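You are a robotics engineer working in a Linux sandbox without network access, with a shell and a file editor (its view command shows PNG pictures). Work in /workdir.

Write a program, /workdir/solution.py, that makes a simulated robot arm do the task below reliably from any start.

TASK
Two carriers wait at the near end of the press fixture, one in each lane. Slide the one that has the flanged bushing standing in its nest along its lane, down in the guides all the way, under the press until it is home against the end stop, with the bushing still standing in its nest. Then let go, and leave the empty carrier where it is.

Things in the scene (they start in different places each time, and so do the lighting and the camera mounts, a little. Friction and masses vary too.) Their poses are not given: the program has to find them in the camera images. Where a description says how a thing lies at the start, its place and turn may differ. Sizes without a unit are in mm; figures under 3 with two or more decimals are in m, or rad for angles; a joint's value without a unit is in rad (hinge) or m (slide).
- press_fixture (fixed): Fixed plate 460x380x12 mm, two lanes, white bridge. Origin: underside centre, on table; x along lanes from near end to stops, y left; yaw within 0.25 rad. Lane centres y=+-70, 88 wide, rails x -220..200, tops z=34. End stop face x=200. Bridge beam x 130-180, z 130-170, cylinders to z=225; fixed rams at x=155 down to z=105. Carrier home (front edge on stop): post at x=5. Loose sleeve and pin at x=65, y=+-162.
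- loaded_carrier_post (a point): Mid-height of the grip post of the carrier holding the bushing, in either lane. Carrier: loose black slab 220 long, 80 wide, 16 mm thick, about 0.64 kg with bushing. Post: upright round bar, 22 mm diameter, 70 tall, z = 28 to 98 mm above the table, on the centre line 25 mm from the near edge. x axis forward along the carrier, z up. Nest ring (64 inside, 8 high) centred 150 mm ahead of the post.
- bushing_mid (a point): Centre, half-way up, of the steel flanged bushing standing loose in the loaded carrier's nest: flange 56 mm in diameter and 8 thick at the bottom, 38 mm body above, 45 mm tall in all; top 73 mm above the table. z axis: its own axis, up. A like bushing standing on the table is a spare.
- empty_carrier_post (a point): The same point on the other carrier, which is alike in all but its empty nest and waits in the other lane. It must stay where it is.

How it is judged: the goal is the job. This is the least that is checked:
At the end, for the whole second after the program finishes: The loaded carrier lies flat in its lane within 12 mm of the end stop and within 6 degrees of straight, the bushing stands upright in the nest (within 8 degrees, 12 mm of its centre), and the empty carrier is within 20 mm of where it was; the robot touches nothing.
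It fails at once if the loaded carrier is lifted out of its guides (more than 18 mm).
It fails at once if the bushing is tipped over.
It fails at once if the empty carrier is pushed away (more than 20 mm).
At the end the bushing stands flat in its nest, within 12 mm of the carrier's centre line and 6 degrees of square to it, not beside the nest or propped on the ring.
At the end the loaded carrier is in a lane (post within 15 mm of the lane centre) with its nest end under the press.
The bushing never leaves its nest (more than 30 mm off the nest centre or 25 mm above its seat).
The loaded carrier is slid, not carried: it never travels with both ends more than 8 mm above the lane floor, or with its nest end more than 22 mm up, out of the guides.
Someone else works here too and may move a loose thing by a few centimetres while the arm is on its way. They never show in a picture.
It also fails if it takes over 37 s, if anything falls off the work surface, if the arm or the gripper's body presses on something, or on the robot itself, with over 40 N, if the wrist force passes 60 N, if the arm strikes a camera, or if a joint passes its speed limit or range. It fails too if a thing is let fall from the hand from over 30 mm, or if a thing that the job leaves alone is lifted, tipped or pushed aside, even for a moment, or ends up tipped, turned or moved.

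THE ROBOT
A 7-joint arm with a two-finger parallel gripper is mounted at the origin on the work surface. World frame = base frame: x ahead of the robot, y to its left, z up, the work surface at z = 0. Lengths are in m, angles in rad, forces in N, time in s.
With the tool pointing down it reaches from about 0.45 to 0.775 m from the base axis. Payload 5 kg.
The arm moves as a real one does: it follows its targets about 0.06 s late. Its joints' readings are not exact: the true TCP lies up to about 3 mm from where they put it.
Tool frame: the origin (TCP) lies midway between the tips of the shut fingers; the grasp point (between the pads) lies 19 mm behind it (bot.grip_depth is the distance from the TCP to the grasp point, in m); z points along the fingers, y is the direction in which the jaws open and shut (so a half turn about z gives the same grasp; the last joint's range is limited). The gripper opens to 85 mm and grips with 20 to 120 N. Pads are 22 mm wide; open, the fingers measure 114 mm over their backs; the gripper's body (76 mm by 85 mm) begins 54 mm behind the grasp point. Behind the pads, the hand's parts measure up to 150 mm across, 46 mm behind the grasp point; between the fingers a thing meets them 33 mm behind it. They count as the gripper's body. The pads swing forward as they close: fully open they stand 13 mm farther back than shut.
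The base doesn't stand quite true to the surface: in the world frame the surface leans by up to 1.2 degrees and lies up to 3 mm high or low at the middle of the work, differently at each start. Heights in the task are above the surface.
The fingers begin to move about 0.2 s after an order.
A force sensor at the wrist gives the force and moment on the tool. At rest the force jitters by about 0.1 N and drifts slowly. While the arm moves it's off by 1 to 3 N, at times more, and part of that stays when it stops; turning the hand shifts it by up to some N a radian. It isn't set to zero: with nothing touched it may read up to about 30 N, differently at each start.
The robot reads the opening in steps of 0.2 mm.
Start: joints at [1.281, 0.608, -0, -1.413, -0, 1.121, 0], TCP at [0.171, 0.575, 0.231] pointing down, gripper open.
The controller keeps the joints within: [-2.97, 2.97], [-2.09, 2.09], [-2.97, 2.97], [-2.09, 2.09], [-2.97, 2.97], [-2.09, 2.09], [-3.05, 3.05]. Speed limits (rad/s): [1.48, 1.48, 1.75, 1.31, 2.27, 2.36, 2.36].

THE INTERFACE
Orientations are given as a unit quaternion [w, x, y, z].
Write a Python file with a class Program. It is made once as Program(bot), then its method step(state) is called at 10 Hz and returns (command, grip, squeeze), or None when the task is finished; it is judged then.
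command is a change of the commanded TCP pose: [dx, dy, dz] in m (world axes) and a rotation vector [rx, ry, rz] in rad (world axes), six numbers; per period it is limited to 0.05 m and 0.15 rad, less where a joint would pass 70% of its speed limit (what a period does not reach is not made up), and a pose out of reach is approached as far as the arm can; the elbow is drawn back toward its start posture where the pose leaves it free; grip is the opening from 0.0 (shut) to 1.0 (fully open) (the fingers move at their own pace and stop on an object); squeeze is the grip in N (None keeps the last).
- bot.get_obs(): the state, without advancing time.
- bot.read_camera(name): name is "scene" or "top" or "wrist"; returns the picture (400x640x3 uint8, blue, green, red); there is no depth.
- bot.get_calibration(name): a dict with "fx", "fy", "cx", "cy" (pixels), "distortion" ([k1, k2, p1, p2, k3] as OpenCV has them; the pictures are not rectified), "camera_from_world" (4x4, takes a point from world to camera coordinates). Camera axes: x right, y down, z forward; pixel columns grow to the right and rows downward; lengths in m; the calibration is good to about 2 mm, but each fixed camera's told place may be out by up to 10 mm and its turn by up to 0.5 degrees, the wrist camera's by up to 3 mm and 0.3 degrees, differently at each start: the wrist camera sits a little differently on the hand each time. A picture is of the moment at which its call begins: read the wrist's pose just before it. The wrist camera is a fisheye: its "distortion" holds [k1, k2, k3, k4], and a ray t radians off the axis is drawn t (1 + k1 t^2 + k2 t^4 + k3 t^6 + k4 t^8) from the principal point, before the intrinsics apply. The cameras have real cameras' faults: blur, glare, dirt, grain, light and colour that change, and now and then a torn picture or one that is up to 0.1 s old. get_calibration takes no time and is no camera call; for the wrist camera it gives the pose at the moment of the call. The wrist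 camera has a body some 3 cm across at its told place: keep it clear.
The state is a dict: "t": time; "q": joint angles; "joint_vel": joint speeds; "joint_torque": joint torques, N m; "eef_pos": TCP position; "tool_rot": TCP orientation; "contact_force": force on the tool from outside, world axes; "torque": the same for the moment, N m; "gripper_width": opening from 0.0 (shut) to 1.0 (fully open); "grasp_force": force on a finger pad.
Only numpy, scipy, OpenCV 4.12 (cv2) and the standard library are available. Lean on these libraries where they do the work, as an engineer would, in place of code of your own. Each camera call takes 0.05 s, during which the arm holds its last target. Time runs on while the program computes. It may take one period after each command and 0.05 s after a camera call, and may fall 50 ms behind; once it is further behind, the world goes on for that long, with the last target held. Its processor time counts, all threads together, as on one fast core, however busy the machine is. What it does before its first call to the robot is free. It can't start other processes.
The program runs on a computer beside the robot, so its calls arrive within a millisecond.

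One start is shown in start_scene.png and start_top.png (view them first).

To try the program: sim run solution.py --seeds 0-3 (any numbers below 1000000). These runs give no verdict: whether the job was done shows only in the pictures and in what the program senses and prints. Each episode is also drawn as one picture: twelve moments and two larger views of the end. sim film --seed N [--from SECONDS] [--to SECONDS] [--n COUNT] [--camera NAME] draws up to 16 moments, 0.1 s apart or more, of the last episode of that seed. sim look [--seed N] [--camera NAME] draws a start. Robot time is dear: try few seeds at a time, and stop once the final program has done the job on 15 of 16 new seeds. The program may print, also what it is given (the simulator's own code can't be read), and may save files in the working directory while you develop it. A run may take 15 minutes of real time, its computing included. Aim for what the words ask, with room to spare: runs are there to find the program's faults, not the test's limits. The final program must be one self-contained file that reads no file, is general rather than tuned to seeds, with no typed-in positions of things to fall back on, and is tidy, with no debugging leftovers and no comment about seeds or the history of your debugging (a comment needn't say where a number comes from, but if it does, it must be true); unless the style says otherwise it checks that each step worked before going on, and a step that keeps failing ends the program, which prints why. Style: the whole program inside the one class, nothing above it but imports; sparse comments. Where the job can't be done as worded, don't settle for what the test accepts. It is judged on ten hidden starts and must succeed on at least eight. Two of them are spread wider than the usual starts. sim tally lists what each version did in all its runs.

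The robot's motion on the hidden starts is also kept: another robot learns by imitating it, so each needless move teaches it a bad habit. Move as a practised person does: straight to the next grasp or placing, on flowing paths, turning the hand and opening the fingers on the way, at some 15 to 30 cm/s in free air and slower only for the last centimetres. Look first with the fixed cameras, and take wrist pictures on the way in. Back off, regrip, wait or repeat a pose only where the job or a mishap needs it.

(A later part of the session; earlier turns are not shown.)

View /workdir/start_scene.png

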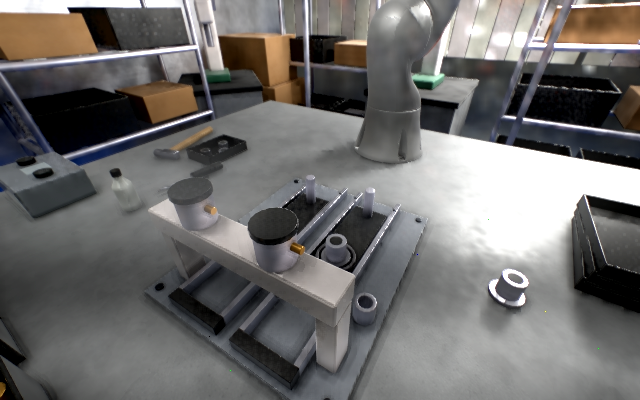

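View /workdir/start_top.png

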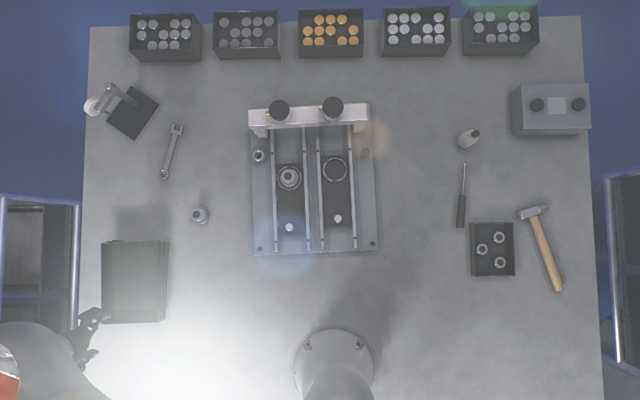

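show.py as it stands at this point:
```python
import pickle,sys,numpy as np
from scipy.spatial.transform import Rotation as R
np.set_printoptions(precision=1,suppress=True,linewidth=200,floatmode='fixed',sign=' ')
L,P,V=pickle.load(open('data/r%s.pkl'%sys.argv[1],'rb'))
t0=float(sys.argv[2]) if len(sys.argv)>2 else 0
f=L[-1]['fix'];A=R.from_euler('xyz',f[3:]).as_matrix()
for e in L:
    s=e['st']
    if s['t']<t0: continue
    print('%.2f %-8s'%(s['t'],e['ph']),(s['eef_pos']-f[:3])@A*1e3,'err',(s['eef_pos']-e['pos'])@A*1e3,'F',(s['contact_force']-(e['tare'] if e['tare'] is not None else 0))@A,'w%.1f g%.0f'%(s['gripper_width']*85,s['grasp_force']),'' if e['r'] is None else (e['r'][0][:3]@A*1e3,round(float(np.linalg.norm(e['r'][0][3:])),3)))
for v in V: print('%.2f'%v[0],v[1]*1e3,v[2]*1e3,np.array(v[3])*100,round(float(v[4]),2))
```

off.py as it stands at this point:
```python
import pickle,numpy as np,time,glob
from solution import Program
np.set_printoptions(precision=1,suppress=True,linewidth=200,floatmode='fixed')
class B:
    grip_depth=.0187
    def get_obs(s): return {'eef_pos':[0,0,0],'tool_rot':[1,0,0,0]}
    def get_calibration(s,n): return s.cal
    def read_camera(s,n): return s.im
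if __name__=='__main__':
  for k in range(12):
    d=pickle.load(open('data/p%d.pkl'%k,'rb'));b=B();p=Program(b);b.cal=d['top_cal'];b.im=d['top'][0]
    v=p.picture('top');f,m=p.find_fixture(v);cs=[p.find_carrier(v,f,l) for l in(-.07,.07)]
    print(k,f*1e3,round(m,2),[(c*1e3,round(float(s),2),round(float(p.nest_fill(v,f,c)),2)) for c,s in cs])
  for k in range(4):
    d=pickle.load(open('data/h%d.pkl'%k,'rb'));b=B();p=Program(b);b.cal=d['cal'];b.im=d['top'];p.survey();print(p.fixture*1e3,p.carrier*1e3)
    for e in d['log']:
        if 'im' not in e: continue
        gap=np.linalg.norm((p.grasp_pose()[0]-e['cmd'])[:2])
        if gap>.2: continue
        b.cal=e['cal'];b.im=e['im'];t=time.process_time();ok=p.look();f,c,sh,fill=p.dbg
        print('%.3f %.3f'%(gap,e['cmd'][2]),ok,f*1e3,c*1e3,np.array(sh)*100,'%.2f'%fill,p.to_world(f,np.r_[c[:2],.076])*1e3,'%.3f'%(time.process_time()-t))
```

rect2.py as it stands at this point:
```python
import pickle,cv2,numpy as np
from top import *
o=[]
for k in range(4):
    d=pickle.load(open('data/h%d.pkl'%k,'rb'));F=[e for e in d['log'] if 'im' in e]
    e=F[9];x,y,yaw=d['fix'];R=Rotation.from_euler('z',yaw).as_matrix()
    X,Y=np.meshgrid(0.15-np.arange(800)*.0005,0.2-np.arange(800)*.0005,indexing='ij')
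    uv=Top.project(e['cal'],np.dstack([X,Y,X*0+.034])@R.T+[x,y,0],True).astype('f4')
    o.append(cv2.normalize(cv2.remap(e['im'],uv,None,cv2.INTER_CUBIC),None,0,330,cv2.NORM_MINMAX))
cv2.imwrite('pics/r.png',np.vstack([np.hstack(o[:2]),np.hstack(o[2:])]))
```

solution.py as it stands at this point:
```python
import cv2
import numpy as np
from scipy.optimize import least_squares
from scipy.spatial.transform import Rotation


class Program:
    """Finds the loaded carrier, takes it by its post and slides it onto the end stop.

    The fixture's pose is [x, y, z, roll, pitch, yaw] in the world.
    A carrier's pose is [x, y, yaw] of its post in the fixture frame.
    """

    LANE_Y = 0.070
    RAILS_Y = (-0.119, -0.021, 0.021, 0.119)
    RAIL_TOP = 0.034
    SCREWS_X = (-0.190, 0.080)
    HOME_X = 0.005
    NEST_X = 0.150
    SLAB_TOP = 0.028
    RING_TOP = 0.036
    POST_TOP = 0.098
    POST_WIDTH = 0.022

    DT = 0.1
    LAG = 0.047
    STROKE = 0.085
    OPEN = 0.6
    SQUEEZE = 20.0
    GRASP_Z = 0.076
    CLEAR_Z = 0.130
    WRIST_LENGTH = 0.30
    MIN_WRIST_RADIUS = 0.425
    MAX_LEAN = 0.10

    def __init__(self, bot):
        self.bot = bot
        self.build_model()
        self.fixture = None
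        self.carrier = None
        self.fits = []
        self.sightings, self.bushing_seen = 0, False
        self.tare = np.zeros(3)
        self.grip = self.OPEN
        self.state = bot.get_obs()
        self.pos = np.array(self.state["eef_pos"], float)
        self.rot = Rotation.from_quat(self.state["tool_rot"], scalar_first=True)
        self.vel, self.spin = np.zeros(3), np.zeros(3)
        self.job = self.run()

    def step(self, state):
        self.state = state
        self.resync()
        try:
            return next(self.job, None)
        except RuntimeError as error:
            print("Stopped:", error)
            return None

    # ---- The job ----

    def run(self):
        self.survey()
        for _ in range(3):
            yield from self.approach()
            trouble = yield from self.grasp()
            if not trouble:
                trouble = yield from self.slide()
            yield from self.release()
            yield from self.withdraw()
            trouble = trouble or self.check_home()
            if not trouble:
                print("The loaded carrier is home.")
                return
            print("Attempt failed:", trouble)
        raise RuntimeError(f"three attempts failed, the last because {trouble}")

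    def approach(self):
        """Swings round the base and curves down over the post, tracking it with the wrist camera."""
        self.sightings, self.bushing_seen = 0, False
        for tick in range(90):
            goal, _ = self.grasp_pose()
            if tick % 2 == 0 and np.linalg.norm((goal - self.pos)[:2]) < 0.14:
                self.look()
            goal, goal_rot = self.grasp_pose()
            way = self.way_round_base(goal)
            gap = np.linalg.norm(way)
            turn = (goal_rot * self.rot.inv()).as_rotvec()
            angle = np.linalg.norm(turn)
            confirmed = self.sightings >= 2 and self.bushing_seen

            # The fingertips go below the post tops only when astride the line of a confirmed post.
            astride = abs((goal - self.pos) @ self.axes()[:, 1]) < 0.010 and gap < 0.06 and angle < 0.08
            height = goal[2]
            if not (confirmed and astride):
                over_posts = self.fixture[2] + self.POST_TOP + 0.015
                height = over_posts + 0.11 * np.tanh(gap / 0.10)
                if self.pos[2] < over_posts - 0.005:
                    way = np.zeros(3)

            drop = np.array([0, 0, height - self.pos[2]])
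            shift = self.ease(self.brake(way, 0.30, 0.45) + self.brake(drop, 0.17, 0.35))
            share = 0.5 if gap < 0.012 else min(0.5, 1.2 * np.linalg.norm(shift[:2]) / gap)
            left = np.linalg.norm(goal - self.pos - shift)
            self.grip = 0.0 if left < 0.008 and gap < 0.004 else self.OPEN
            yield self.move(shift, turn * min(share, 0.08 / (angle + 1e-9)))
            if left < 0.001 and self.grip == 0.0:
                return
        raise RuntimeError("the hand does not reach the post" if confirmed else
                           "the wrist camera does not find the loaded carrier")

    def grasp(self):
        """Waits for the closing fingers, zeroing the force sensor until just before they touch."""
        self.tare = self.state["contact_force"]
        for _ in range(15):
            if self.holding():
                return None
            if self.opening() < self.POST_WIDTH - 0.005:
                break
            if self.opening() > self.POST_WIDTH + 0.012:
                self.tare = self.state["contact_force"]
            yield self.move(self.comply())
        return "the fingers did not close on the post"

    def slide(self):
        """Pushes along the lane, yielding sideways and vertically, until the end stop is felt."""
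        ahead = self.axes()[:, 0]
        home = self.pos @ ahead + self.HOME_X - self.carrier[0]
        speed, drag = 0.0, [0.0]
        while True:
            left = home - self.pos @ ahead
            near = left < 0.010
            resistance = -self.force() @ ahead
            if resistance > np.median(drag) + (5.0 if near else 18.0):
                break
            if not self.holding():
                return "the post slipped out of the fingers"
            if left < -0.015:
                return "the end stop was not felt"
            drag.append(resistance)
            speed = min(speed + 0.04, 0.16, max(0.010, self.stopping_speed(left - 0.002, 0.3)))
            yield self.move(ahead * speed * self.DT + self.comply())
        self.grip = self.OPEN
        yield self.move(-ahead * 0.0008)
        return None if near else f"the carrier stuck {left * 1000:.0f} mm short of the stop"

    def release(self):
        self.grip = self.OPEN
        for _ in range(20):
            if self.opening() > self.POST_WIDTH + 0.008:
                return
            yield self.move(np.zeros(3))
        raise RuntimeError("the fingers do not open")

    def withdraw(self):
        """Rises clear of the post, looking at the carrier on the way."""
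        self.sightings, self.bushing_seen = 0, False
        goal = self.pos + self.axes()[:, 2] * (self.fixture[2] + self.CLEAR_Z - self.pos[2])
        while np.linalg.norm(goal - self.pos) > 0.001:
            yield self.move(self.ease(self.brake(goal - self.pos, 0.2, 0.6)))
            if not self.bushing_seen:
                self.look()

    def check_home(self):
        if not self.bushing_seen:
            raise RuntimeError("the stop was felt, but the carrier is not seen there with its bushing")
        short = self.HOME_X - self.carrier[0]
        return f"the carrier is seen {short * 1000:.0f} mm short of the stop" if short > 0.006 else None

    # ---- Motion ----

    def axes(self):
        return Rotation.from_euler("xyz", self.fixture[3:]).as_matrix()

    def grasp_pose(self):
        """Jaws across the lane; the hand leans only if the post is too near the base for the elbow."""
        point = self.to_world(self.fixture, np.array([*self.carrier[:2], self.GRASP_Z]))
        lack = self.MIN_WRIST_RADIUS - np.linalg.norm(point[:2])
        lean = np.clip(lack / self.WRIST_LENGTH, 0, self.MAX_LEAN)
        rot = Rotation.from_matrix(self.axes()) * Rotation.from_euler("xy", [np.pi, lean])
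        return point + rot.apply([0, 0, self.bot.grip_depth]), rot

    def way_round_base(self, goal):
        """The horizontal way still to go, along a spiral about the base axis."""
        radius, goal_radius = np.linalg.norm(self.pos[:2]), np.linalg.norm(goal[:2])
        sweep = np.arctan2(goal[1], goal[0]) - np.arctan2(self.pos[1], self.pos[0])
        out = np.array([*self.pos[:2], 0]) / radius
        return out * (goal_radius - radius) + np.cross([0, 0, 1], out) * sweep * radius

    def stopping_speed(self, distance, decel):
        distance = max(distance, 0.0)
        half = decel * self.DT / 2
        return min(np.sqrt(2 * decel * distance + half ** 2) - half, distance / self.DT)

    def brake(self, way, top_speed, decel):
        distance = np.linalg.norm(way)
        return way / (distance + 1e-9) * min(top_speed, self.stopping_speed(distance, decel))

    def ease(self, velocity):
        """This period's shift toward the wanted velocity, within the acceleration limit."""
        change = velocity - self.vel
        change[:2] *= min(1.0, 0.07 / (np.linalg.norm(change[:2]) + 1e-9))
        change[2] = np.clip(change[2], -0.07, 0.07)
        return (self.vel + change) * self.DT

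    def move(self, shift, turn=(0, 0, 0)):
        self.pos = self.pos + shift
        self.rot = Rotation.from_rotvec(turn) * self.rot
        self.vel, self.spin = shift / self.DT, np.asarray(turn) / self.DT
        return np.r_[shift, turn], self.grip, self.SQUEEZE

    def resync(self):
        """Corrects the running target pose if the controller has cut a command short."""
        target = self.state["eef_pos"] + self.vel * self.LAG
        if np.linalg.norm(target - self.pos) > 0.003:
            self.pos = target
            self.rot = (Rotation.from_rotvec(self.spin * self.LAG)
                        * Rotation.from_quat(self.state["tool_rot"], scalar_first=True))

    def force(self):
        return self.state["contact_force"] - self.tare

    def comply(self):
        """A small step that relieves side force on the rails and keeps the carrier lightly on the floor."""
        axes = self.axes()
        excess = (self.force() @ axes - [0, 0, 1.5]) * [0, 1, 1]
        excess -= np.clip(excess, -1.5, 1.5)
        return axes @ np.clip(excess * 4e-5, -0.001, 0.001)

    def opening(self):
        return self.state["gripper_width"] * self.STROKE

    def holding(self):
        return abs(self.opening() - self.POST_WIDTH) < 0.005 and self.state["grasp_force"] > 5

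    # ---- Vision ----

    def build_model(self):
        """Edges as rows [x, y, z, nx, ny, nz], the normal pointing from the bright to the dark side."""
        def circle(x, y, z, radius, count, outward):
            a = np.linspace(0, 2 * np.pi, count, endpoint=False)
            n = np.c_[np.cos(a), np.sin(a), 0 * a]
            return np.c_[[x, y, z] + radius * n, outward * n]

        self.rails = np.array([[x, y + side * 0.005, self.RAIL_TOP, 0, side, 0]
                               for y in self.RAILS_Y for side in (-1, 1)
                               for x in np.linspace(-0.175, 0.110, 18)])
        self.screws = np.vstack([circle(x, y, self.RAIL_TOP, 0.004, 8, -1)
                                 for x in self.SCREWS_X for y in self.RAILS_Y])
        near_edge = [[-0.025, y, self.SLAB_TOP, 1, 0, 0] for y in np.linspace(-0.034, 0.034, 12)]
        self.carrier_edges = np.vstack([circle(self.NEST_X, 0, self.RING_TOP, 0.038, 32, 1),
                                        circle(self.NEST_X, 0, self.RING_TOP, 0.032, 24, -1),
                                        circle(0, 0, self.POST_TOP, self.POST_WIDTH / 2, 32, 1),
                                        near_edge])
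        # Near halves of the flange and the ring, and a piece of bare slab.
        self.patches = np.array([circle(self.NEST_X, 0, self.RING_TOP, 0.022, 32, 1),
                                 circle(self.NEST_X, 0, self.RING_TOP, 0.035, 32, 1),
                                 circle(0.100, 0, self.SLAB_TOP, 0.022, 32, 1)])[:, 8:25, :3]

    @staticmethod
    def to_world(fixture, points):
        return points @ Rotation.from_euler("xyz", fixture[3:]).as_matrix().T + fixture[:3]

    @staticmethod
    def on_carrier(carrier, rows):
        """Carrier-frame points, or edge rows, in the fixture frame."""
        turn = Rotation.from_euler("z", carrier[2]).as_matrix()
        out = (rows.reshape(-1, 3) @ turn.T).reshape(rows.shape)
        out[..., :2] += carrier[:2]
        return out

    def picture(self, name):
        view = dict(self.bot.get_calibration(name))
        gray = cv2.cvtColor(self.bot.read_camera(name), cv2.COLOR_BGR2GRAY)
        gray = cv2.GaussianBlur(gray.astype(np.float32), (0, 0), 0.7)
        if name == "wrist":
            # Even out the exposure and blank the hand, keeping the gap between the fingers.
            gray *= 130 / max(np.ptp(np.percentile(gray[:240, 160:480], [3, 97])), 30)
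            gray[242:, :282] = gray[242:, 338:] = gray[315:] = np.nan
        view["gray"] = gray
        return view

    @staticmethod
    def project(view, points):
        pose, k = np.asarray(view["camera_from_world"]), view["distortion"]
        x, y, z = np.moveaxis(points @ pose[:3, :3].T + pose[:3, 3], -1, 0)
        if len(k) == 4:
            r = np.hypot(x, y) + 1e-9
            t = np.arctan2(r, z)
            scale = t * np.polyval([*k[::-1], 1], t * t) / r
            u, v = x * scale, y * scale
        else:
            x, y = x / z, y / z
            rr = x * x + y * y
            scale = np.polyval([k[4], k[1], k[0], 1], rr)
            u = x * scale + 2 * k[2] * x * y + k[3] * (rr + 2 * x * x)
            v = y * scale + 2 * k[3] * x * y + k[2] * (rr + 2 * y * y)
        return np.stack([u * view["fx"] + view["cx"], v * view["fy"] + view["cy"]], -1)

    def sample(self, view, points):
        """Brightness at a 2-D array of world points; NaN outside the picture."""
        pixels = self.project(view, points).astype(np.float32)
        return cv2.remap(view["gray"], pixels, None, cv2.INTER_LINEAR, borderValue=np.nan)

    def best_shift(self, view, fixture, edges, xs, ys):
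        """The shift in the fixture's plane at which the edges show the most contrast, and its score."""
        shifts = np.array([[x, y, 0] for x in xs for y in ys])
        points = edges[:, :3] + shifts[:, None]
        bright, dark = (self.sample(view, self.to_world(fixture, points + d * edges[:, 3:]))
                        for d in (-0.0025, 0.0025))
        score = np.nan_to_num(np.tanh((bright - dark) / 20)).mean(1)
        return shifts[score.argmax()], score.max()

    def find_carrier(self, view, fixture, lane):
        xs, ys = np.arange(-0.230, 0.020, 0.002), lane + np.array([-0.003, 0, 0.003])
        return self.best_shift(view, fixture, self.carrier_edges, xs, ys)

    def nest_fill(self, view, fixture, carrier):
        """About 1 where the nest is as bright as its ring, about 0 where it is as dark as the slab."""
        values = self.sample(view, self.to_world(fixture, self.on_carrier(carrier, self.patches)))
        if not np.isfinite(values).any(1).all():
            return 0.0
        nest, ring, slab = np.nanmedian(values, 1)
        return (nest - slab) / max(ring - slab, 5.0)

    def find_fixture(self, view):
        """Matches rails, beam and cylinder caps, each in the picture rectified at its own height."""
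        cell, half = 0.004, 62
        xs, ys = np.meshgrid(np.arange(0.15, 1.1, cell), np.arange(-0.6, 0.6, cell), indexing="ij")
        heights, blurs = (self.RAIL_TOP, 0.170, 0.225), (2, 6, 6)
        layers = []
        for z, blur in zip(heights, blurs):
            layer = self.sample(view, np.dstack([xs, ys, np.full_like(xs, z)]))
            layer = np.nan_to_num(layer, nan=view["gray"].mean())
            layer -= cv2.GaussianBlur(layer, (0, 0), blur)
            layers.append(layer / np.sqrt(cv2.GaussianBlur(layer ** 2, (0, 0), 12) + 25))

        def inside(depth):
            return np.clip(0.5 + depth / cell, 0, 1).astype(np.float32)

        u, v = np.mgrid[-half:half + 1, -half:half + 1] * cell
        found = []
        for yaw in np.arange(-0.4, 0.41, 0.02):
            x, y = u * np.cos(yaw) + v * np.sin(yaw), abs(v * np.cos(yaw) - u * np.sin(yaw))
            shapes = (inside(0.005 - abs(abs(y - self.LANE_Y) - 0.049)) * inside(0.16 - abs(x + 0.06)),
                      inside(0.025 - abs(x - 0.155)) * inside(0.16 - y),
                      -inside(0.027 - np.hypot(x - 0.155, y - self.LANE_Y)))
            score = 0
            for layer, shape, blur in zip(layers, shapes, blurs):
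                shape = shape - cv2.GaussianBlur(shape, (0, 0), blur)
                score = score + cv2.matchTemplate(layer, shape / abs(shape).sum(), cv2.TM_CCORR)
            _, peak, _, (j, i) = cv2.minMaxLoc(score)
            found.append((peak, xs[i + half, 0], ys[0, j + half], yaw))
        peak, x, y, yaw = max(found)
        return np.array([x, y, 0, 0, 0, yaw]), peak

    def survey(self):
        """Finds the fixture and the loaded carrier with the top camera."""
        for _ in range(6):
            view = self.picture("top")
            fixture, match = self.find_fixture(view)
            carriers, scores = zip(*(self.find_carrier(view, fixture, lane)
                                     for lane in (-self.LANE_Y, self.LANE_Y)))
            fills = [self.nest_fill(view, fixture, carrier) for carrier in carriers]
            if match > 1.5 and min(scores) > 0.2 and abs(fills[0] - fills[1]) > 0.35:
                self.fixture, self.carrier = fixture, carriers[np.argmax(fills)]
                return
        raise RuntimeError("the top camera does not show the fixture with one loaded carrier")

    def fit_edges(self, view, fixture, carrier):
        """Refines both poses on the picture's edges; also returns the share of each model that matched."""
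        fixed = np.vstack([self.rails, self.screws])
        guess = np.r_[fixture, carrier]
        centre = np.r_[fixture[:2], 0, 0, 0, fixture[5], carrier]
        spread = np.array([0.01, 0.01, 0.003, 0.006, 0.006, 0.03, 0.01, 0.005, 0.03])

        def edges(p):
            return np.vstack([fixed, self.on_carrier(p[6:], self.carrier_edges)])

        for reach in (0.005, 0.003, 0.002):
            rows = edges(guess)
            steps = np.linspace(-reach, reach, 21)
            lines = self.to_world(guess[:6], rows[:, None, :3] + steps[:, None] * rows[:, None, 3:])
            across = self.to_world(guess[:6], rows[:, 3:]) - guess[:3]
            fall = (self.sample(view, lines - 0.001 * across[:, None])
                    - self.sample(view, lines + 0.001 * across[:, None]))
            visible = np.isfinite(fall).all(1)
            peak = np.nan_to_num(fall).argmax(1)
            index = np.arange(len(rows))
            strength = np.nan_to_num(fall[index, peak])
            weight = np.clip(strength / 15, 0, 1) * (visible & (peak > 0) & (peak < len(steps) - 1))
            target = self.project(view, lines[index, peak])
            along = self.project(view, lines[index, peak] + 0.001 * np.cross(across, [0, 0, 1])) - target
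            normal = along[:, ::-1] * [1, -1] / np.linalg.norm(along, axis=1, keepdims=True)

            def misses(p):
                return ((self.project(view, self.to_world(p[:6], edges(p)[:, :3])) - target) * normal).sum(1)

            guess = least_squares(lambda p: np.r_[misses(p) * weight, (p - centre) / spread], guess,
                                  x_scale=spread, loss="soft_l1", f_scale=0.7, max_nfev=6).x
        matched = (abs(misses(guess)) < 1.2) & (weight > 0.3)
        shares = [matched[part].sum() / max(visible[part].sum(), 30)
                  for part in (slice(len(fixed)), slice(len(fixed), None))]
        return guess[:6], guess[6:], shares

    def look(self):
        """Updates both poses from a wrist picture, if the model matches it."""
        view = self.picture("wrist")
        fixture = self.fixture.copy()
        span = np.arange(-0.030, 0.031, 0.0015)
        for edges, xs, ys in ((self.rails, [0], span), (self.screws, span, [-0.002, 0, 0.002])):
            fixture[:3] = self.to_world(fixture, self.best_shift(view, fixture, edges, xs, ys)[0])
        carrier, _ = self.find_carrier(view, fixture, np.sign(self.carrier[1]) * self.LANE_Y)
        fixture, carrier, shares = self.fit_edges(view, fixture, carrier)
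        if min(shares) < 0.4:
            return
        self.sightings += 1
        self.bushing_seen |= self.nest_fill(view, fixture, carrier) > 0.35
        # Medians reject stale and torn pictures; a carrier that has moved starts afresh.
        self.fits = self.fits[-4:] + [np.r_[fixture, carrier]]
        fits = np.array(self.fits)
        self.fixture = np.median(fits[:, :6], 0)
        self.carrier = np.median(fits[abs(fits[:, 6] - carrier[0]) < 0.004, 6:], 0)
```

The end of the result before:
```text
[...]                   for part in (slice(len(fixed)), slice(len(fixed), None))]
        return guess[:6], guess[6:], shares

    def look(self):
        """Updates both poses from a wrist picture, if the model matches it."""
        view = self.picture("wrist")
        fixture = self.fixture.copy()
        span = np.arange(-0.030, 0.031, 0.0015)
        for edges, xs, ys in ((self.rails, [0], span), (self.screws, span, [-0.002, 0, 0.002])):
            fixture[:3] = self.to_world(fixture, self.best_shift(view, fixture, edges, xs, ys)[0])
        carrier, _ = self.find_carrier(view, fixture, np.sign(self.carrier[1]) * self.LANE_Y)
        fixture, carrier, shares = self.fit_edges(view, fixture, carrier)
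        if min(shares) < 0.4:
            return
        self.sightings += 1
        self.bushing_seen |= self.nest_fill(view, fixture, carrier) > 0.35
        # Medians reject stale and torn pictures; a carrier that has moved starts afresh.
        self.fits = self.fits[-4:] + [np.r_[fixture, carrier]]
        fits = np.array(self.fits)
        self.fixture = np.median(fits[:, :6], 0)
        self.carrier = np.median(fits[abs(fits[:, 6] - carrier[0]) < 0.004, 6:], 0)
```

```bash
cd /workdir; python3 - <<'E'
import cv2,glob,numpy as np
o=[]
for s in range(100,116):
    im=cv2.imread(glob.glob('pics/film_*_%d.png'%s)[0])
    t=np.hstack([np.vstack([im[0:225,0:300],im[450:675,900:1200]]),im[675:1125,130:450]]);cv2.putText(t,str(s),(200,30),0,.9,(0,255,255),2);o.append(t)
for k in range(2): cv2.imwrite('pics/end%d.png'%k,np.vstack([np.hstack((o[k*8:k*8+8]+[o[0]*0])[i*3:i*3+3]) for i in range(3)]))
E
rm data/r*; cat solution.py wrap.txt > dev.py; sim run dev.py --seeds 112 | head -5; f=$(ls data/r*); python3 show.py ${f:6:5} 2.8
```

View /workdir/pics/end0.png

View /workdir/pics/end1.png

```text
seed 112: ran (8.41 s, 0.11 s of it while the program computed)
  peaks (forces smoothed over 0.04 s; joint_speed as a share of its limit): {'wrist_N': 32.0, 'joint_speed': 0.44}
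  printed:
    The loaded carrier is home.
    92189 x [-153, -153, -152, -152, -152, -151, -154, -180, -172, -164, 4] minshare [0.6, 0.63, 0.81, 0.88, 0.79, 0.69, 0.64, 0.62, 0.6, 0.67, 0.68] fill [1.2, 1.2, 1.7] last [[ 4.  66.6 23.7]]
2.91 approach [-152.7   70.5  123.2] err [ 0.5  0.1  7.9] F [11.4  1.4 -6.6] w51.1 g0 (array([ -0.2,   0.1, -17.0]), 0.001)
3.01 approach [-153.2   70.5  106.1] err [ 0.2  0.0  7.9] F [11.3  0.2 -7.2] w51.1 g0 (array([ -0.9,   0.0, -15.5]), 0.003)
3.16 approach [-153.6   70.6   89.9] err [ 0.7  0.1  7.2] F [11.5  1.0 -7.7] w51.1 g0 (array([ -0.2,   0.0, -12.0]), 0.002)
3.26 approach [-154.4   70.6   76.2] err [ 0.0 -0.0  5.5] F [11.3  1.1 -9.4] w51.1 g0 (array([-0.2, -0.6, -8.5]), 0.001)
3.41 approach [-154.5   70.3   66.1] err [ 0.2  0.3  3.9] F [11.0  0.6 -7.3] w51.1 g0 (array([-0.1,  0.0, -5.0]), 0.001)
3.51 approach [-154.8   70.0   59.4] err [-0.0 -0.0  2.3] F [11.7  1.2 -8.4] w51.1 g0 (array([-7.0,  0.2, -1.3]), 0.001)
3.66 approach [-158.4   70.1   56.3] err [ 3.3 -0.2  0.5] F [12.0  0.6 -8.0] w30.4 g0 (array([-11.6,   0.2,   0.2]), 0.001)
3.76 approach [-167.5   70.4   56.0] err [ 5.8 -0.1  0.0] F [13.9 -0.1 -8.4] w21.3 g21 (array([-4.7, -0.8,  0.4]), 0.001)
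3.91 approach [-175.9   70.1   56.2] err [ 2.1  0.4 -0.2] F [12.2  0.3 -8.3] w42.0 g0 (array([ 2.3, -0.7, -0.0]), 0.0)
4.01 approach [-176.9   69.4   56.4] err [-1.2  0.4  0.0] F [11.4  1.0 -8.4] w50.9 g0 (array([ 8.2, -0.1,  0.8]), 0.0)
4.16 approach [-171.4   69.0   56.8] err [-4.0  0.1 -0.4] F [11.0  1.0 -7.1] w43.7 g0 (array([ 3.4, -0.1, -0.0]), 0.0)
4.26 grasp    [-165.5   68.8   57.1] err [-1.5  0.1  0.0] F [ 0.0  0.0  0.0] w50.9 g0 (array([ 0.0,  0.0,  0.0]), 0.0)
4.36 grasp    [-163.9   68.7   57.1] err [ 0.1 -0.0  0.0] F [ 0.0  0.0  0.0] w51.1 g0 (array([ 0.0,  0.0,  0.0]), 0.0)
4.46 grasp    [-164.0   68.8   57.1] err [ 0.0  0.0 -0.0] F [ 0.0  0.0  0.0] w37.8 g0 (array([ 0.0,  0.0,  0.0]), 0.0)
4.56 grasp    [-164.0   68.8   57.1] err [-0.0  0.0  0.0] F [ 0.7  0.6  0.8] w22.8 g0 (array([ 0.0,  0.0,  0.0]), 0.0)
4.66 slide    [-163.9   69.2   57.2] err [ 0.1  0.4  0.1] F [-0.1  4.9  0.9] w21.3 g23 (array([ 4.0,  0.1,  0.0]), 0.0)
4.76 slide    [-162.2   69.2   57.2] err [-2.2  0.3  0.1] F [-4.7  2.4  5.7] w21.3 g23 (array([ 8.0,  0.0,  0.1]), 0.0)
4.86 slide    [-156.1   69.2   57.2] err [-4.1  0.2 -0.0] F [-4.2  1.7  1.3] w21.3 g23 (array([ 12.0,   0.0,   0.0]), 0.0)
4.96 slide    [-145.9   69.2   57.2] err [-5.9  0.2 -0.0] F [-4.0  0.5  0.1] w21.3 g22 (array([16.0, -0.0,  0.0]), 0.0)
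5.06 slide    [-131.7   69.1   57.1] err [-7.7  0.1 -0.1] F [-2.0  1.6 -2.0] w21.3 g22 (array([16.0,  0.0, -0.1]), 0.0)
5.16 slide    [-115.5   69.0   57.1] err [-7.5  0.1 -0.1] F [-2.1 -0.2 -1.2] w21.3 g22 (array([16.0, -0.0, -0.0]), 0.0)
5.26 slide    [-99.5  69.0  57.0] err [-7.5  0.1 -0.1] F [-2.3 -0.3 -2.3] w21.3 g22 (array([16.0, -0.0, -0.1]), 0.0)
5.36 slide    [-83.5  69.1  57.0] err [-7.5  0.1 -0.1] F [-2.9 -0.8 -1.2] w21.3 g22 (array([16.0, -0.0, -0.0]), 0.0)
5.46 slide    [-67.5  69.1  57.0] err [-7.5  0.1 -0.0] F [-2.4 -0.5  0.3] w21.3 g22 (array([16.0, -0.0,  0.0]), 0.0)
5.56 slide    [-51.5  69.1  57.0] err [-7.5  0.1 -0.1] F [-2.5  0.6 -0.0] w21.3 g22 (array([15.3, -0.0,  0.0]), 0.0)
5.66 slide    [-35.8  69.1  56.9] err [-7.2  0.1 -0.1] F [-1.8 -0.5 -0.7] w21.3 g22 (array([12.3, -0.0, -0.0]), 0.0)
5.76 slide    [-22.1  69.0  56.9] err [-5.8  0.0 -0.1] F [-2.0  0.1 -0.2] w21.3 g22 (array([ 9.3, -0.0, -0.0]), 0.0)
5.86 slide    [-11.3  69.0  57.0] err [-4.4  0.0 -0.0] F [-3.2  0.2  1.5] w21.3 g23 (array([ 6.3, -0.0,  0.0]), 0.0)
5.96 slide    [-3.6 69.0 57.0] err [-3.0  0.0 -0.0] F [-2.7  0.2  1.4] w21.3 g22 (array([ 3.3, -0.0,  0.0]), 0.0)
6.06 slide    [  1.1  69.0  57.0] err [-1.6 -0.0 -0.1] F [-2.7 -0.1  1.6] w21.3 g22 (array([ 1.0, -0.0,  0.0]), 0.0)
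6.16 slide    [  1.6  69.2  56.9] err [-2.1  0.3 -0.1] F [-28.7   0.9  17.2] w21.3 g24 (array([-0.8,  0.0, -0.0]), 0.0)
6.26 release  [  1.6  69.4  56.9] err [-1.3  0.4 -0.1] F [-22.1   1.6  12.8] w21.3 g24 (array([ 0.0,  0.0,  0.0]), 0.0)
6.36 release  [  1.6  69.4  56.9] err [-1.4  0.4 -0.1] F [-19.7   2.1  10.3] w21.3 g23 (array([ 0.0,  0.0,  0.0]), 0.0)
6.46 withdraw [  2.9  69.1  57.1] err [-0.0  0.1  0.0] F [-0.9 -0.3  0.3] w34.6 g0 (array([-0.2,  0.1,  7.0]), 0.0)
6.56 withdraw [  2.6  68.9  60.6] err [-0.1 -0.1 -3.5] F [-0.8  0.4  0.3] w49.4 g0 (array([-0.0,  0.0, 14.0]), 0.0)
6.71 withdraw [  2.4  68.9  71.2] err [-0.3 -0.1 -6.8] F [ 0.2 -0.0 -0.8] w51.1 g0 (array([ 0.1, -0.0, 20.0]), 0.0)
6.81 withdraw [  2.6  69.0  88.6] err [-0.2 -0.0 -9.5] F [-0.7  0.1  0.2] w51.1 g0 (array([ 0.1, -0.0, 16.9]), 0.0)
6.91 withdraw [   2.9   69.1  107.2] err [ 0.1  0.1 -7.6] F [-0.3 -1.0  0.6] w51.1 g0 (array([ 0.0, -0.0, 10.9]), 0.0)
7.01 withdraw [   3.0   69.1  121.0] err [ 0.2  0.1 -4.7] F [-0.7  0.4  0.5] w51.1 g0 (array([ 0.0, -0.0,  4.4]), 0.0)
7.11          [   3.0   69.1  128.4] err [ 0.2  0.1 -1.7] F [ 0.4 -0.0  0.5] w51.1 g0 
1.76 [ 670.8   56.8   -3.1   -0.7   -4.3 -237.7] [-153.4   70.2  -12.1] [ 60.1  63.0] 2.28
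2.01 [ 670.0   55.5   -3.2   -0.1   -6.2 -237.2] [-153.0   71.0  -16.8] [ 63.0  66.0] 2.66
2.26 [ 668.9   54.3   -4.1   -1.5  -18.3 -237.1] [-152.1   70.5   -5.7] [ 80.8  81.0] 2.01
2.51 [ 668.4   54.7   -3.9   -4.6  -13.5 -238.2] [-152.2   70.2   -2.4] [ 94.1  88.0] 1.6
2.76 [ 667.7   55.3   -4.2   -5.4   -8.4 -235.4] [-152.1   70.0   -1.1] [ 97.6  79.0] 1.44
3.01 [ 667.4   55.7   -4.2   -4.6  -14.1 -232.8] [-151.4   69.9   -0.5] [ 92.2  69.0] 1.37
3.26 [ 669.8   55.1   -3.8   -3.8  -12.6 -232.7] [-154.0   69.9   -1.2] [ 88.5  64.4] 1.17
3.51 [ 694.9   49.1   -2.9   -4.2  -13.8 -233.4] [-179.7   70.6   -4.9] [ 90.1  61.8] 1.22
3.76 [ 682.2   52.2   -2.9   -3.8  -12.9 -233.5] [-172.1   69.0    6.7] [ 83.7  59.7] 1.23
4.01 [ 671.1   54.9   -2.7   -3.5  -15.6 -234.4] [-163.9   68.7    6.5] [ 84.4  66.7] 1.23
6.56 [ 667.4   54.8   -1.1   -2.1    0.2 -231.8] [  4.0  66.6  23.7] [ 97.8  68.4] 1.66
```

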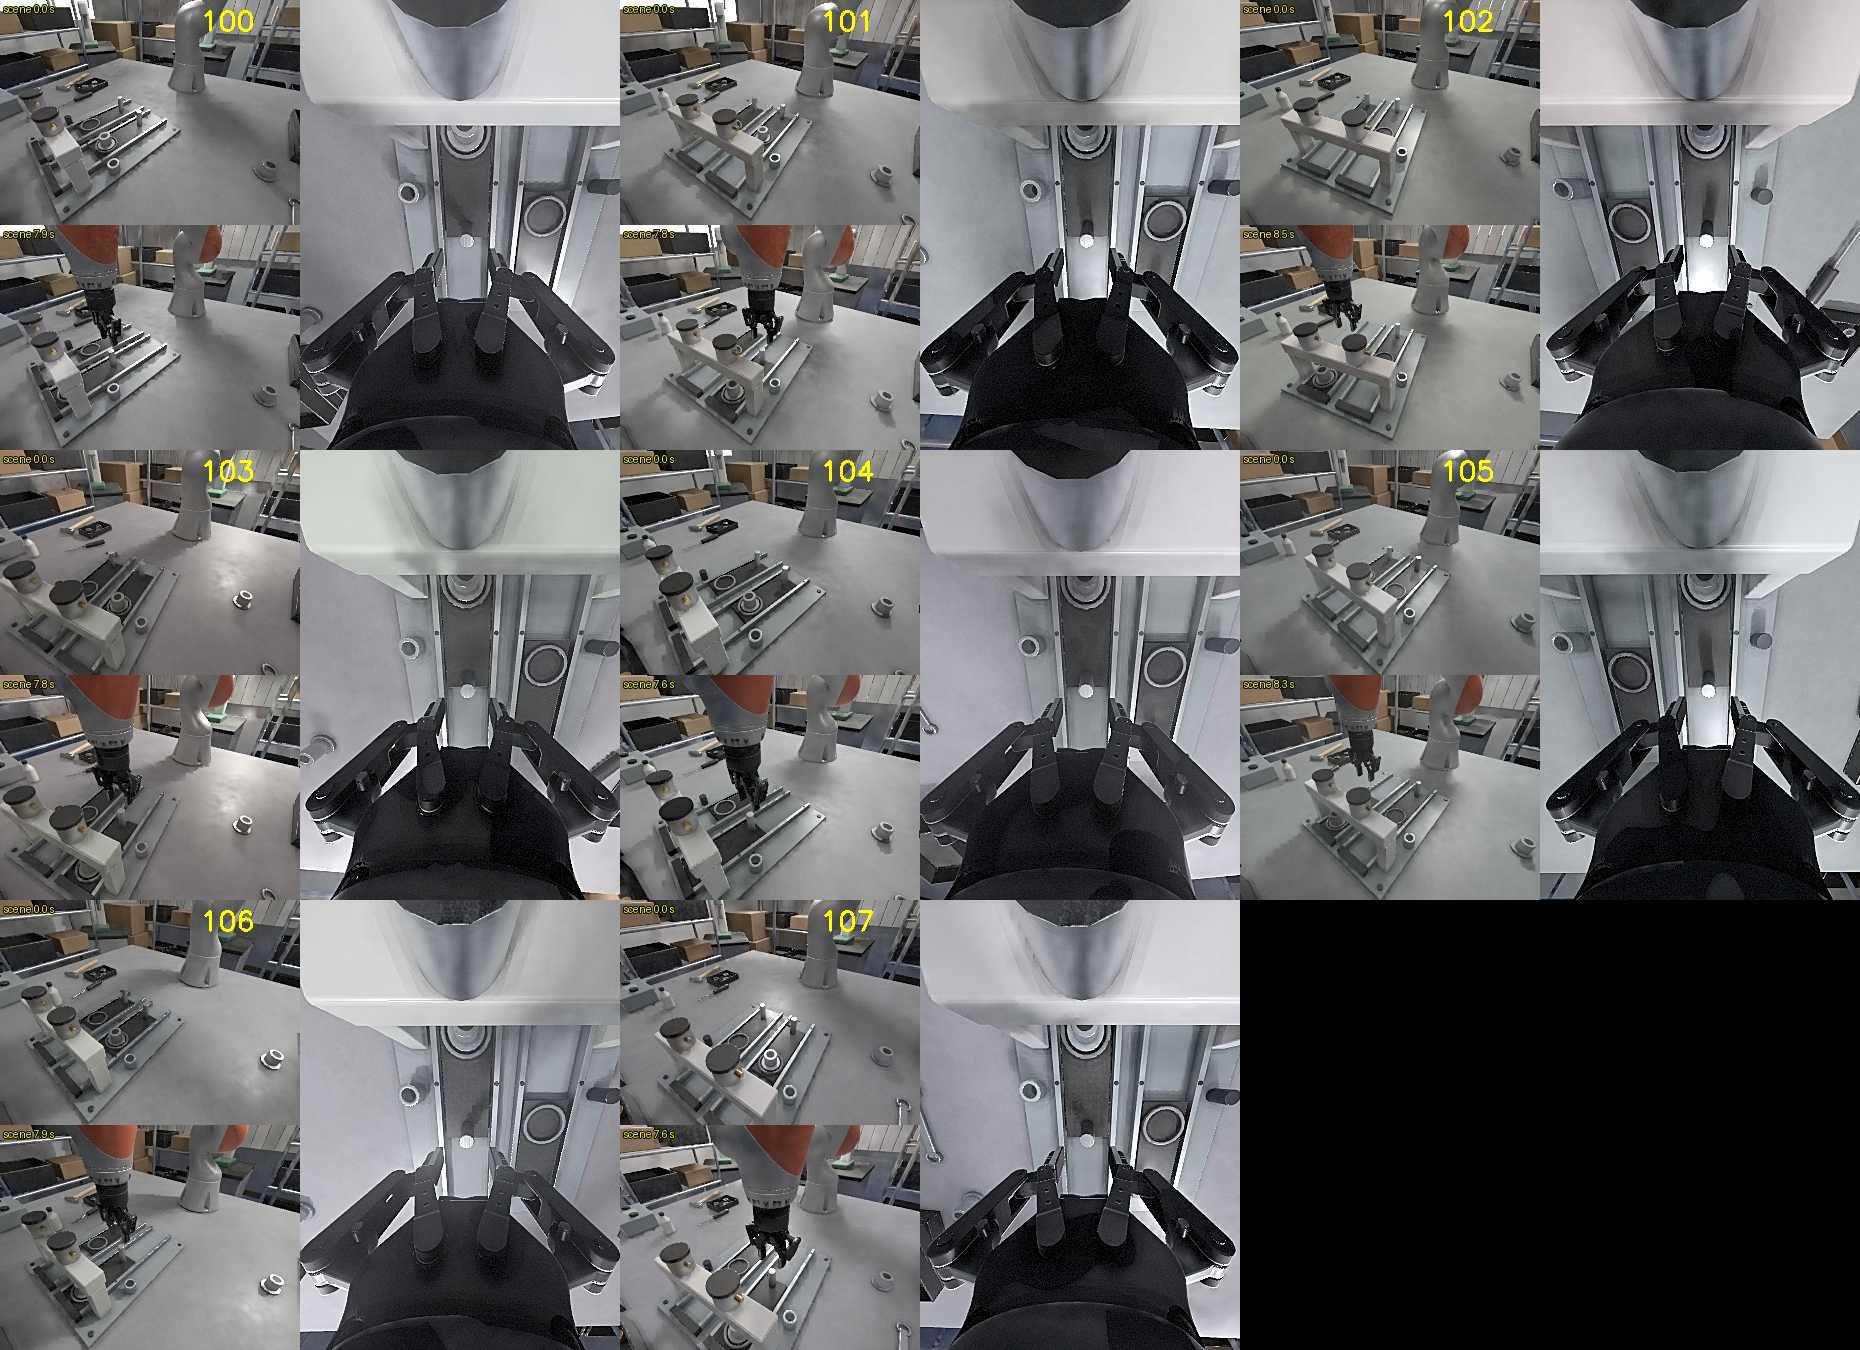

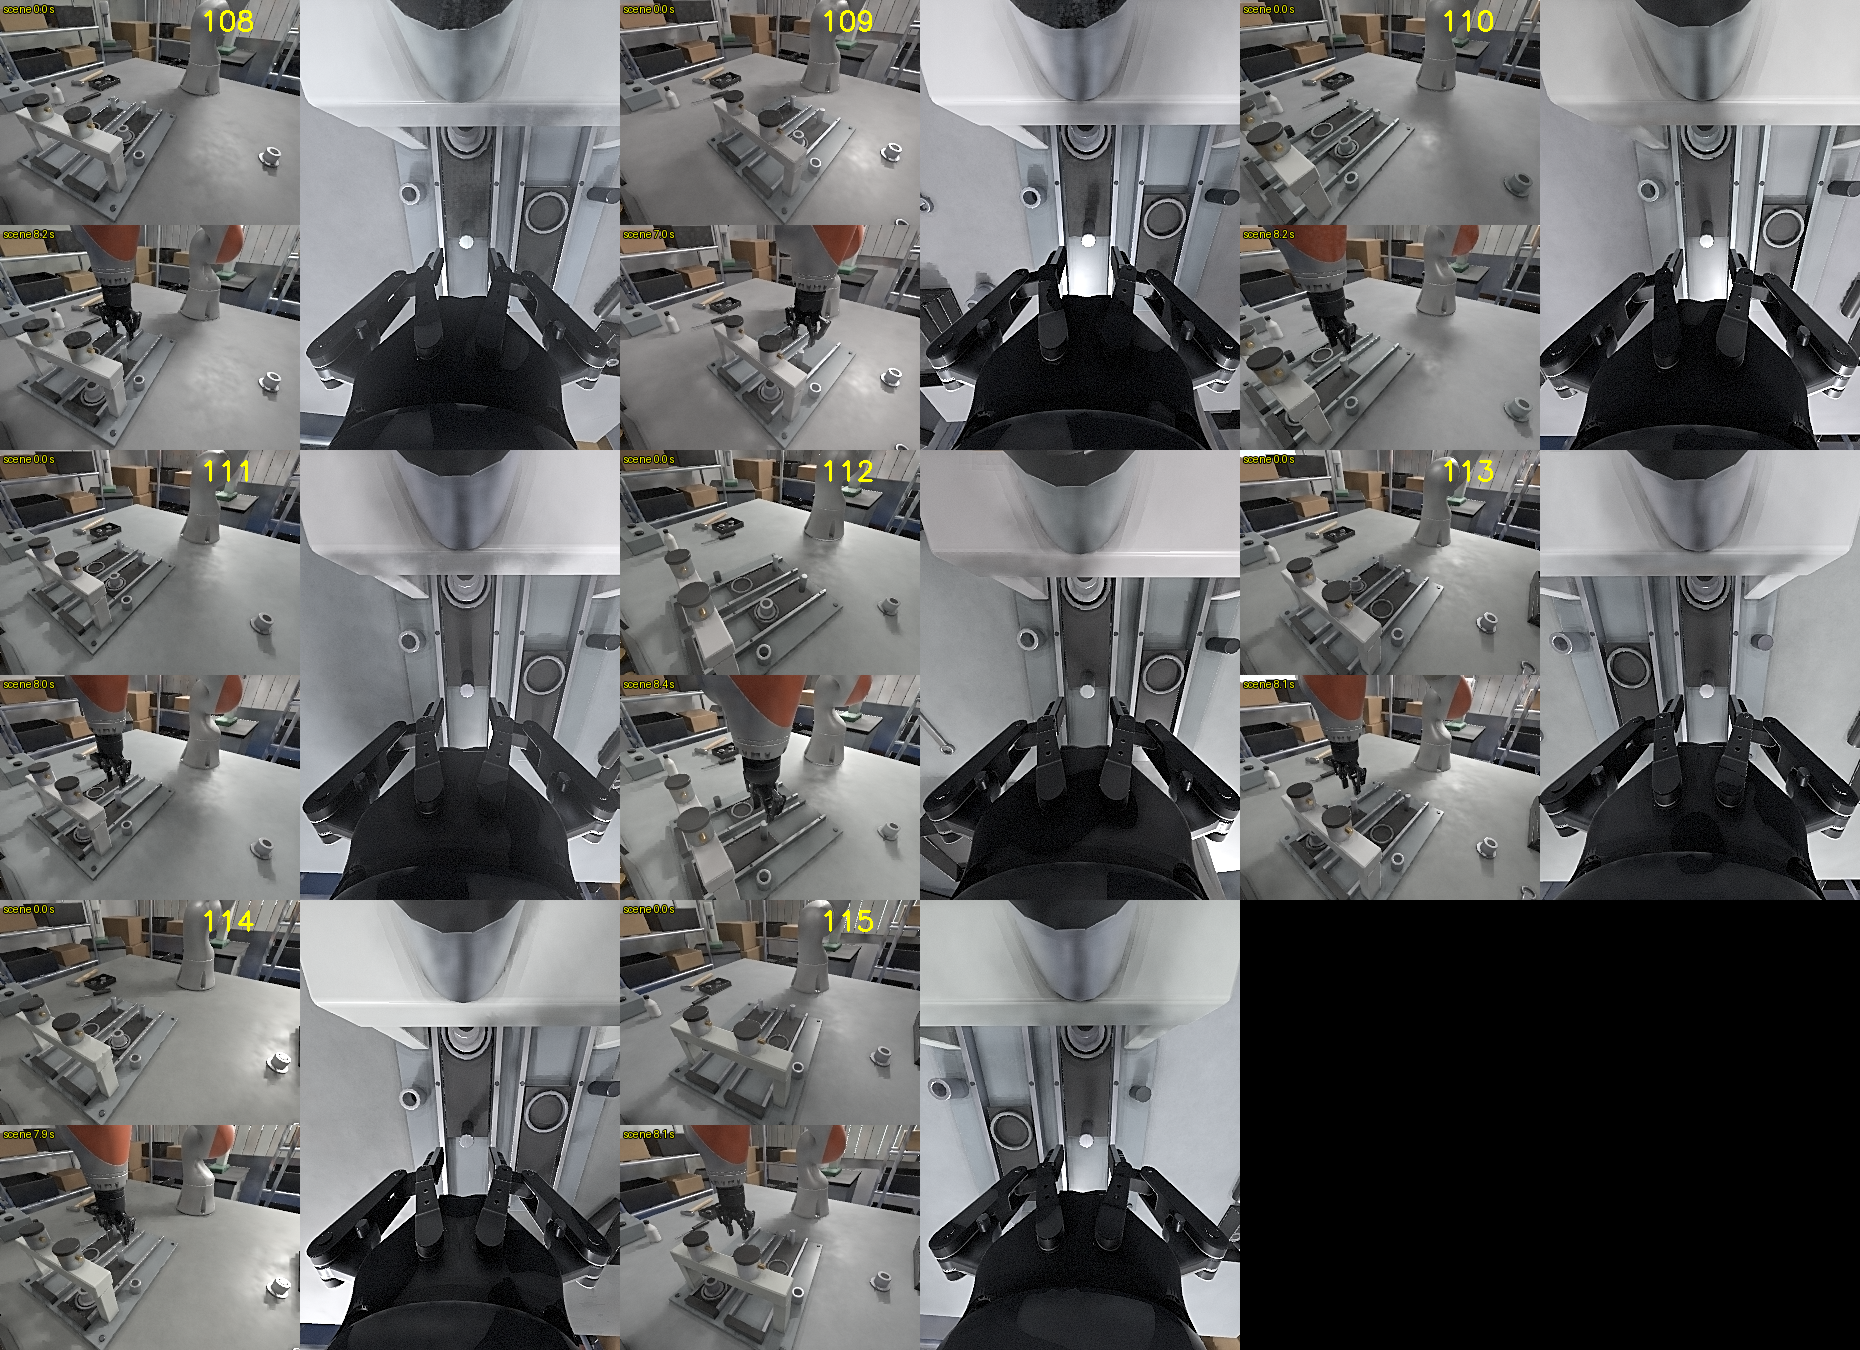

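```bash
cd /workdir; python3 - <<'E'
s=open('solution.py').read()
old=s[s.index("        shares = [matched"):s.index("    def look(self)")]
s=s.replace(old,'''        parts = np.split(np.arange(len(rows)), [len(self.rails), len(fixed)])
        return guess[:6], guess[6:], [matched[part].sum() / max(visible[part].sum(), 30) for part in parts]

''')
s=s.replace('"""Refines both poses on the picture\'s edges; also returns the share of each model that matched."""','"""Refines both poses; also returns the matched shares of the rail, screw and carrier edges."""')
a=s.index("        fixture, carrier, shares = self.fit_edges")
s=s[:a]+'''        fixture, carrier, (rails, screws, body) = self.fit_edges(view, fixture, carrier)
        anchored = screws > 0.5
        if min(rails, body) < 0.4 or not (anchored or self.fixture_fits):
            return
        self.sightings += 1
        self.bushing_seen |= self.nest_fill(view, fixture, carrier) > 0.35

        # Only the screws place the fixture along its lanes. Medians reject stale and torn pictures.
        if anchored:
            self.fixture_fits.append(fixture)
            self.fixture = np.median(self.fixture_fits[-5:], 0)
        else:
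            carrier[0] += (fixture[:3] - self.fixture[:3]) @ self.axes()[:, 0]
        self.carrier_fits.append(carrier)
        recent = np.array(self.carrier_fits[-5:])
        self.carrier = np.median(recent[abs(recent[:, 0] - carrier[0]) < 0.004], 0)
'''
s=s.replace("        self.fits = []\n","        self.fixture_fits, self.carrier_fits = [], []\n")
s=s.replace("if tick % 2 == 0 and np.linalg.norm((goal - self.pos)[:2]) < 0.14:","if tick % 2 == 0 and self.grip > 0 and np.linalg.norm((goal - self.pos)[:2]) < 0.14:")
s=s.replace("            self.grip = 0.0 if left < 0.008 and gap < 0.004 else self.OPEN\n","            if left < 0.008 and gap < 0.004:\n                self.grip = 0.0\n")
open('solution.py','w').write(s)
E
cat > off2.py <<'E'
from off import *
class P(Program):
    def fit_edges(s,v,f,c):
        r=super().fit_edges(v,f,c); s.d=[np.array(x) for x in r]; return r
def rep(p,z):
    f,c,sh=p.d;print('%.3f'%z,f*1e3,c*1e3,sh*100,'-> post',p.to_world(p.fixture,np.r_[p.carrier[:2],.076])*1e3,p.carrier[:1]*1e3)
L,Pi,V=pickle.load(open(glob.glob('data/r*')[0],'rb'));p=P(B());p.fixture=L[0]['fix'];p.carrier=L[0]['car']
for t,n,v in Pi[1:]:
    v['gray']=v['gray'].astype('f4');p.picture=lambda n:v;p.look();rep(p,t)
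for k in range(4):
    print();d=pickle.load(open('data/h%d.pkl'%k,'rb'));b=B();p=P(b);b.cal=d['cal'];b.im=d['top'];p.survey()
    for e in d['log'][:-5]:
        if 'im' not in e or np.linalg.norm((p.grasp_pose()[0]-e['cmd'])[:2])>.17: continue
        b.cal=e['cal'];b.im=e['im'];p.look();rep(p,e['cmd'][2])
E
python3 off2.py
```

```text
1.758 [ 670.8   56.6   -3.2   -0.5   -5.3 -237.3] [-153.3   70.2  -11.7] [52.8 76.6 63.0] -> post [537.9 161.1  71.9] [-153.3]
2.008 [ 670.1   55.3   -3.4    0.9   -6.4 -237.0] [-153.1   71.3  -17.0] [51.4 80.3 65.0] -> post [537.7 160.8  71.8] [-153.2]
2.258 [ 669.0   54.2   -4.1   -1.6  -17.2 -237.6] [-152.3   70.6   -5.7] [78.8 76.8 83.0] -> post [537.4 160.0  71.5] [-153.1]
2.508 [ 668.4   54.6   -4.0   -4.3  -13.5 -238.2] [-152.4   70.3   -2.5] [97.7 90.7 87.0] -> post [537.0 159.5  70.7] [-152.7]
2.758 [ 667.8   55.3   -4.2   -5.5   -9.2 -235.1] [-152.1   70.1   -1.2] [97.6 95.0 78.0] -> post [536.8 159.6  70.4] [-152.4]
3.008 [ 667.6   55.6   -4.2   -4.1  -15.3 -232.9] [-151.6   70.0   -0.6] [93.2 26.7 67.0] -> post [536.8 159.6  70.4] [-152.4]
3.258 [ 671.7   54.6   -3.8   -3.4  -13.2 -233.2] [-156.0   70.0   -1.2] [88.3  0.0 64.0] -> post [536.7 159.5  70.4] [-152.4]
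3.508 [ 695.0   49.0   -3.2   -6.7  -12.1 -233.8] [-179.7   69.1    5.5] [92.6 13.3 62.5] -> post [536.2 159.5  70.4] [-152.9]
3.758 [ 684.2   51.7   -2.9   -4.1  -12.4 -234.1] [-174.2   68.9    6.8] [89.2  0.0 58.3] -> post [530.4 159.8  70.4] [-158.6]
4.008 [ 671.3   54.8   -2.7   -3.6  -16.5 -233.9] [-164.1   68.7    6.6] [85.4  0.0 65.2] -> post [528.8 160.1  70.4] [-160.2]
6.558 [ 667.5   54.7   -1.4   -2.1   -3.5 -231.4] [ 3.9 67.0 21.0] [ 96.6 100.0  68.8] -> post [687.3 119.2  71.9] [3.9]

0.231 [ 557.3  131.7   -0.0   16.3   -6.5 -132.1] [-123.1  -69.7   -4.7] [66.0 64.3 78.0] -> post [425.5  77.7  74.0] [-123.1]
0.230 [ 557.9  130.8   -1.2    1.6   -8.0 -136.6] [-123.6  -70.9    1.8] [82.6 57.8 84.0] -> post [425.4  77.5  73.9] [-123.3]
0.222 [ 557.2  131.1   -0.0    6.7   -3.1 -137.1] [-123.3  -70.8    4.2] [90.3 75.0 84.0] -> post [424.9  77.3  74.7] [-123.3]
0.208 [ 556.9  131.3    0.4   15.5   -2.9 -136.1] [-123.2  -70.0    0.1] [95.8 76.6 90.0] -> post [425.1  77.4  74.6] [-123.3]
0.191 [ 556.5  131.7    0.8   15.5   -0.8 -134.5] [-123.1  -70.0    0.5] [94.4 92.2 86.0] -> post [425.3  77.5  74.5] [-123.2]
0.171 [ 556.2  132.3    0.9   15.7   -1.1 -131.5] [-123.1  -70.1   -0.3] [93.8 96.3 80.0] -> post [424.9  77.5  75.0] [-123.2]
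0.151 [ 556.7  132.6    0.6   18.6   -5.2 -130.7] [-123.6  -70.0   -0.8] [ 95.0 100.0  79.0] -> post [424.8  77.7  75.2] [-123.2]
0.133 [ 556.9  132.6    0.7   19.2   -6.7 -130.8] [-123.7  -70.2    0.5] [ 93.2 100.0  73.0] -> post [424.9  77.9  75.2] [-123.2]
0.119 [ 556.8  132.5    0.9   18.8   -8.1 -131.3] [-123.7  -70.1    0.2] [ 93.7 100.0  70.0] -> post [424.4  77.9  74.8] [-123.6]

0.230 [ 675.2  -70.0   -7.2    7.8   -0.5 -173.4] [-137.9  -69.9   -1.1] [66.0 73.4 87.0] -> post [ 527.3 -115.7   68.1] [-137.9]
0.222 [ 674.9  -69.7   -7.8    8.5    4.3 -175.4] [-137.7  -70.4   -0.9] [88.9 70.3 92.0] -> post [ 527.2 -115.7   68.2] [-137.8]
0.208 [ 674.8  -69.6   -6.9    5.4    9.3 -176.9] [-137.9  -70.4    0.7] [94.4 79.7 85.0] -> post [ 527.1 -115.6   68.8] [-137.9]
0.191 [ 674.3  -69.2   -6.5    9.1    7.4 -176.4] [-137.4  -70.1    0.4] [98.6 82.8 93.0] -> post [ 527.2 -115.4   69.2] [-137.8]
0.171 [ 674.1  -68.6   -6.3   11.8   10.3 -173.3] [-137.6  -70.2    0.7] [97.1 89.1 84.0] -> post [ 527.4 -115.5   69.6] [-137.7]
0.151 [ 674.6  -68.3   -7.3   11.4    0.9 -169.9] [-137.7  -70.0   -1.4] [98.6 90.6 79.0] -> post [ 527.2 -115.1   69.5] [-137.7]
0.133 [ 674.3  -68.3   -6.1   12.6    7.9 -171.7] [-138.1  -70.2    0.4] [97.7 84.6 77.0] -> post [ 527.1 -115.0   69.7] [-137.7]
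0.119 [ 674.4  -68.3   -6.1   12.4    5.0 -172.4] [-138.0  -70.9    4.4] [96.9 53.3 74.0] -> post [ 527.1 -114.9   69.9] [-137.7]

0.230 [ 519.0 -122.0   -3.9   -0.8    2.9  189.7] [-129.8  -68.6   -8.6] [93.1 70.0 85.7] -> post [ 404.7 -213.7   72.6] [-129.8]
0.222 [ 518.1 -122.4   -3.1    1.2    3.4  189.3] [-129.2  -69.9    0.4] [98.5 81.2 92.9] -> post [ 404.7 -214.6   72.9] [-129.5]
0.208 [ 518.0 -122.3   -3.2    2.6    1.1  189.5] [-129.3  -69.6   -2.1] [99.3 72.5 93.3] -> post [ 404.5 -215.1   73.1] [-129.3]
0.191 [ 517.9 -121.9   -3.3    3.7    2.8  192.1] [-129.4  -69.5   -2.1] [99.3 84.6 96.0] -> post [ 404.4 -214.9   73.0] [-129.4]
0.171 [ 517.8 -121.5   -3.2    2.3    7.9  194.4] [-129.8  -69.7   -1.1] [98.6 89.8 85.0] -> post [ 404.3 -214.9   73.0] [-129.4]
0.151 [ 518.1 -121.0   -3.1    1.6    5.6  195.9] [-129.9  -69.9   -0.5] [98.6 85.7 76.0] -> post [ 404.6 -215.2   73.1] [-129.4]
0.133 [ 518.8 -120.7   -3.3    3.0    3.2  195.9] [-130.6  -68.8   -7.4] [ 98.5 100.0  74.0] -> post [ 404.4 -215.0   73.0] [-129.8]
0.119 [ 518.8 -120.6   -3.1    2.6    2.0  196.1] [-130.7  -69.8   -1.2] [96.9 80.0 62.0] -> post [ 404.5 -214.9   73.0] [-129.9]

0.230 [679.8 -87.8  -6.1  -8.3  -0.8 138.9] [-127.0   69.2    8.3] [67.6 87.5 79.0] -> post [544.3 -36.3  69.3] [-127.0]
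0.222 [679.7 -88.3  -6.6  -4.5   2.0 138.7] [-127.5   70.6    1.1] [84.7 70.3 87.0] -> post [544.0 -35.9  69.3] [-127.3]
0.208 [678.2 -88.1  -5.7  -6.2   6.8 135.6] [-126.7   70.3    0.1] [97.9 60.0 94.0] -> post [544.2 -35.5  69.8] [-127.0]
0.191 [677.7 -87.6  -5.0  -6.1   6.7 138.2] [-126.4   70.5   -1.5] [99.3 70.2 97.0] -> post [543.8 -35.2  70.3] [-126.9]
0.171 [677.7 -90.0  -9.2  -6.7   8.7 140.5] [-126.7   70.4   -1.2] [99.3 86.4 91.0] -> post [543.4 -35.4  70.4] [-126.7]
0.151 [678.2 -86.8  -5.0  -9.7   7.9 143.1] [-126.9   70.5   -2.1] [100.0 100.0  81.0] -> post [543.4 -35.3  70.7] [-126.7]
0.133 [678.1 -86.8  -5.0  -9.4   8.7 142.9] [-127.0   70.9   -4.1] [98.5 96.9 79.0] -> post [543.3 -35.0  71.5] [-126.7]
0.119 [678.1 -86.7  -4.9  -9.7   8.3 142.7] [-126.9   70.8   -3.5] [100.0 100.0  79.0] -> post [543.0 -34.3  71.4] [-126.9]
```

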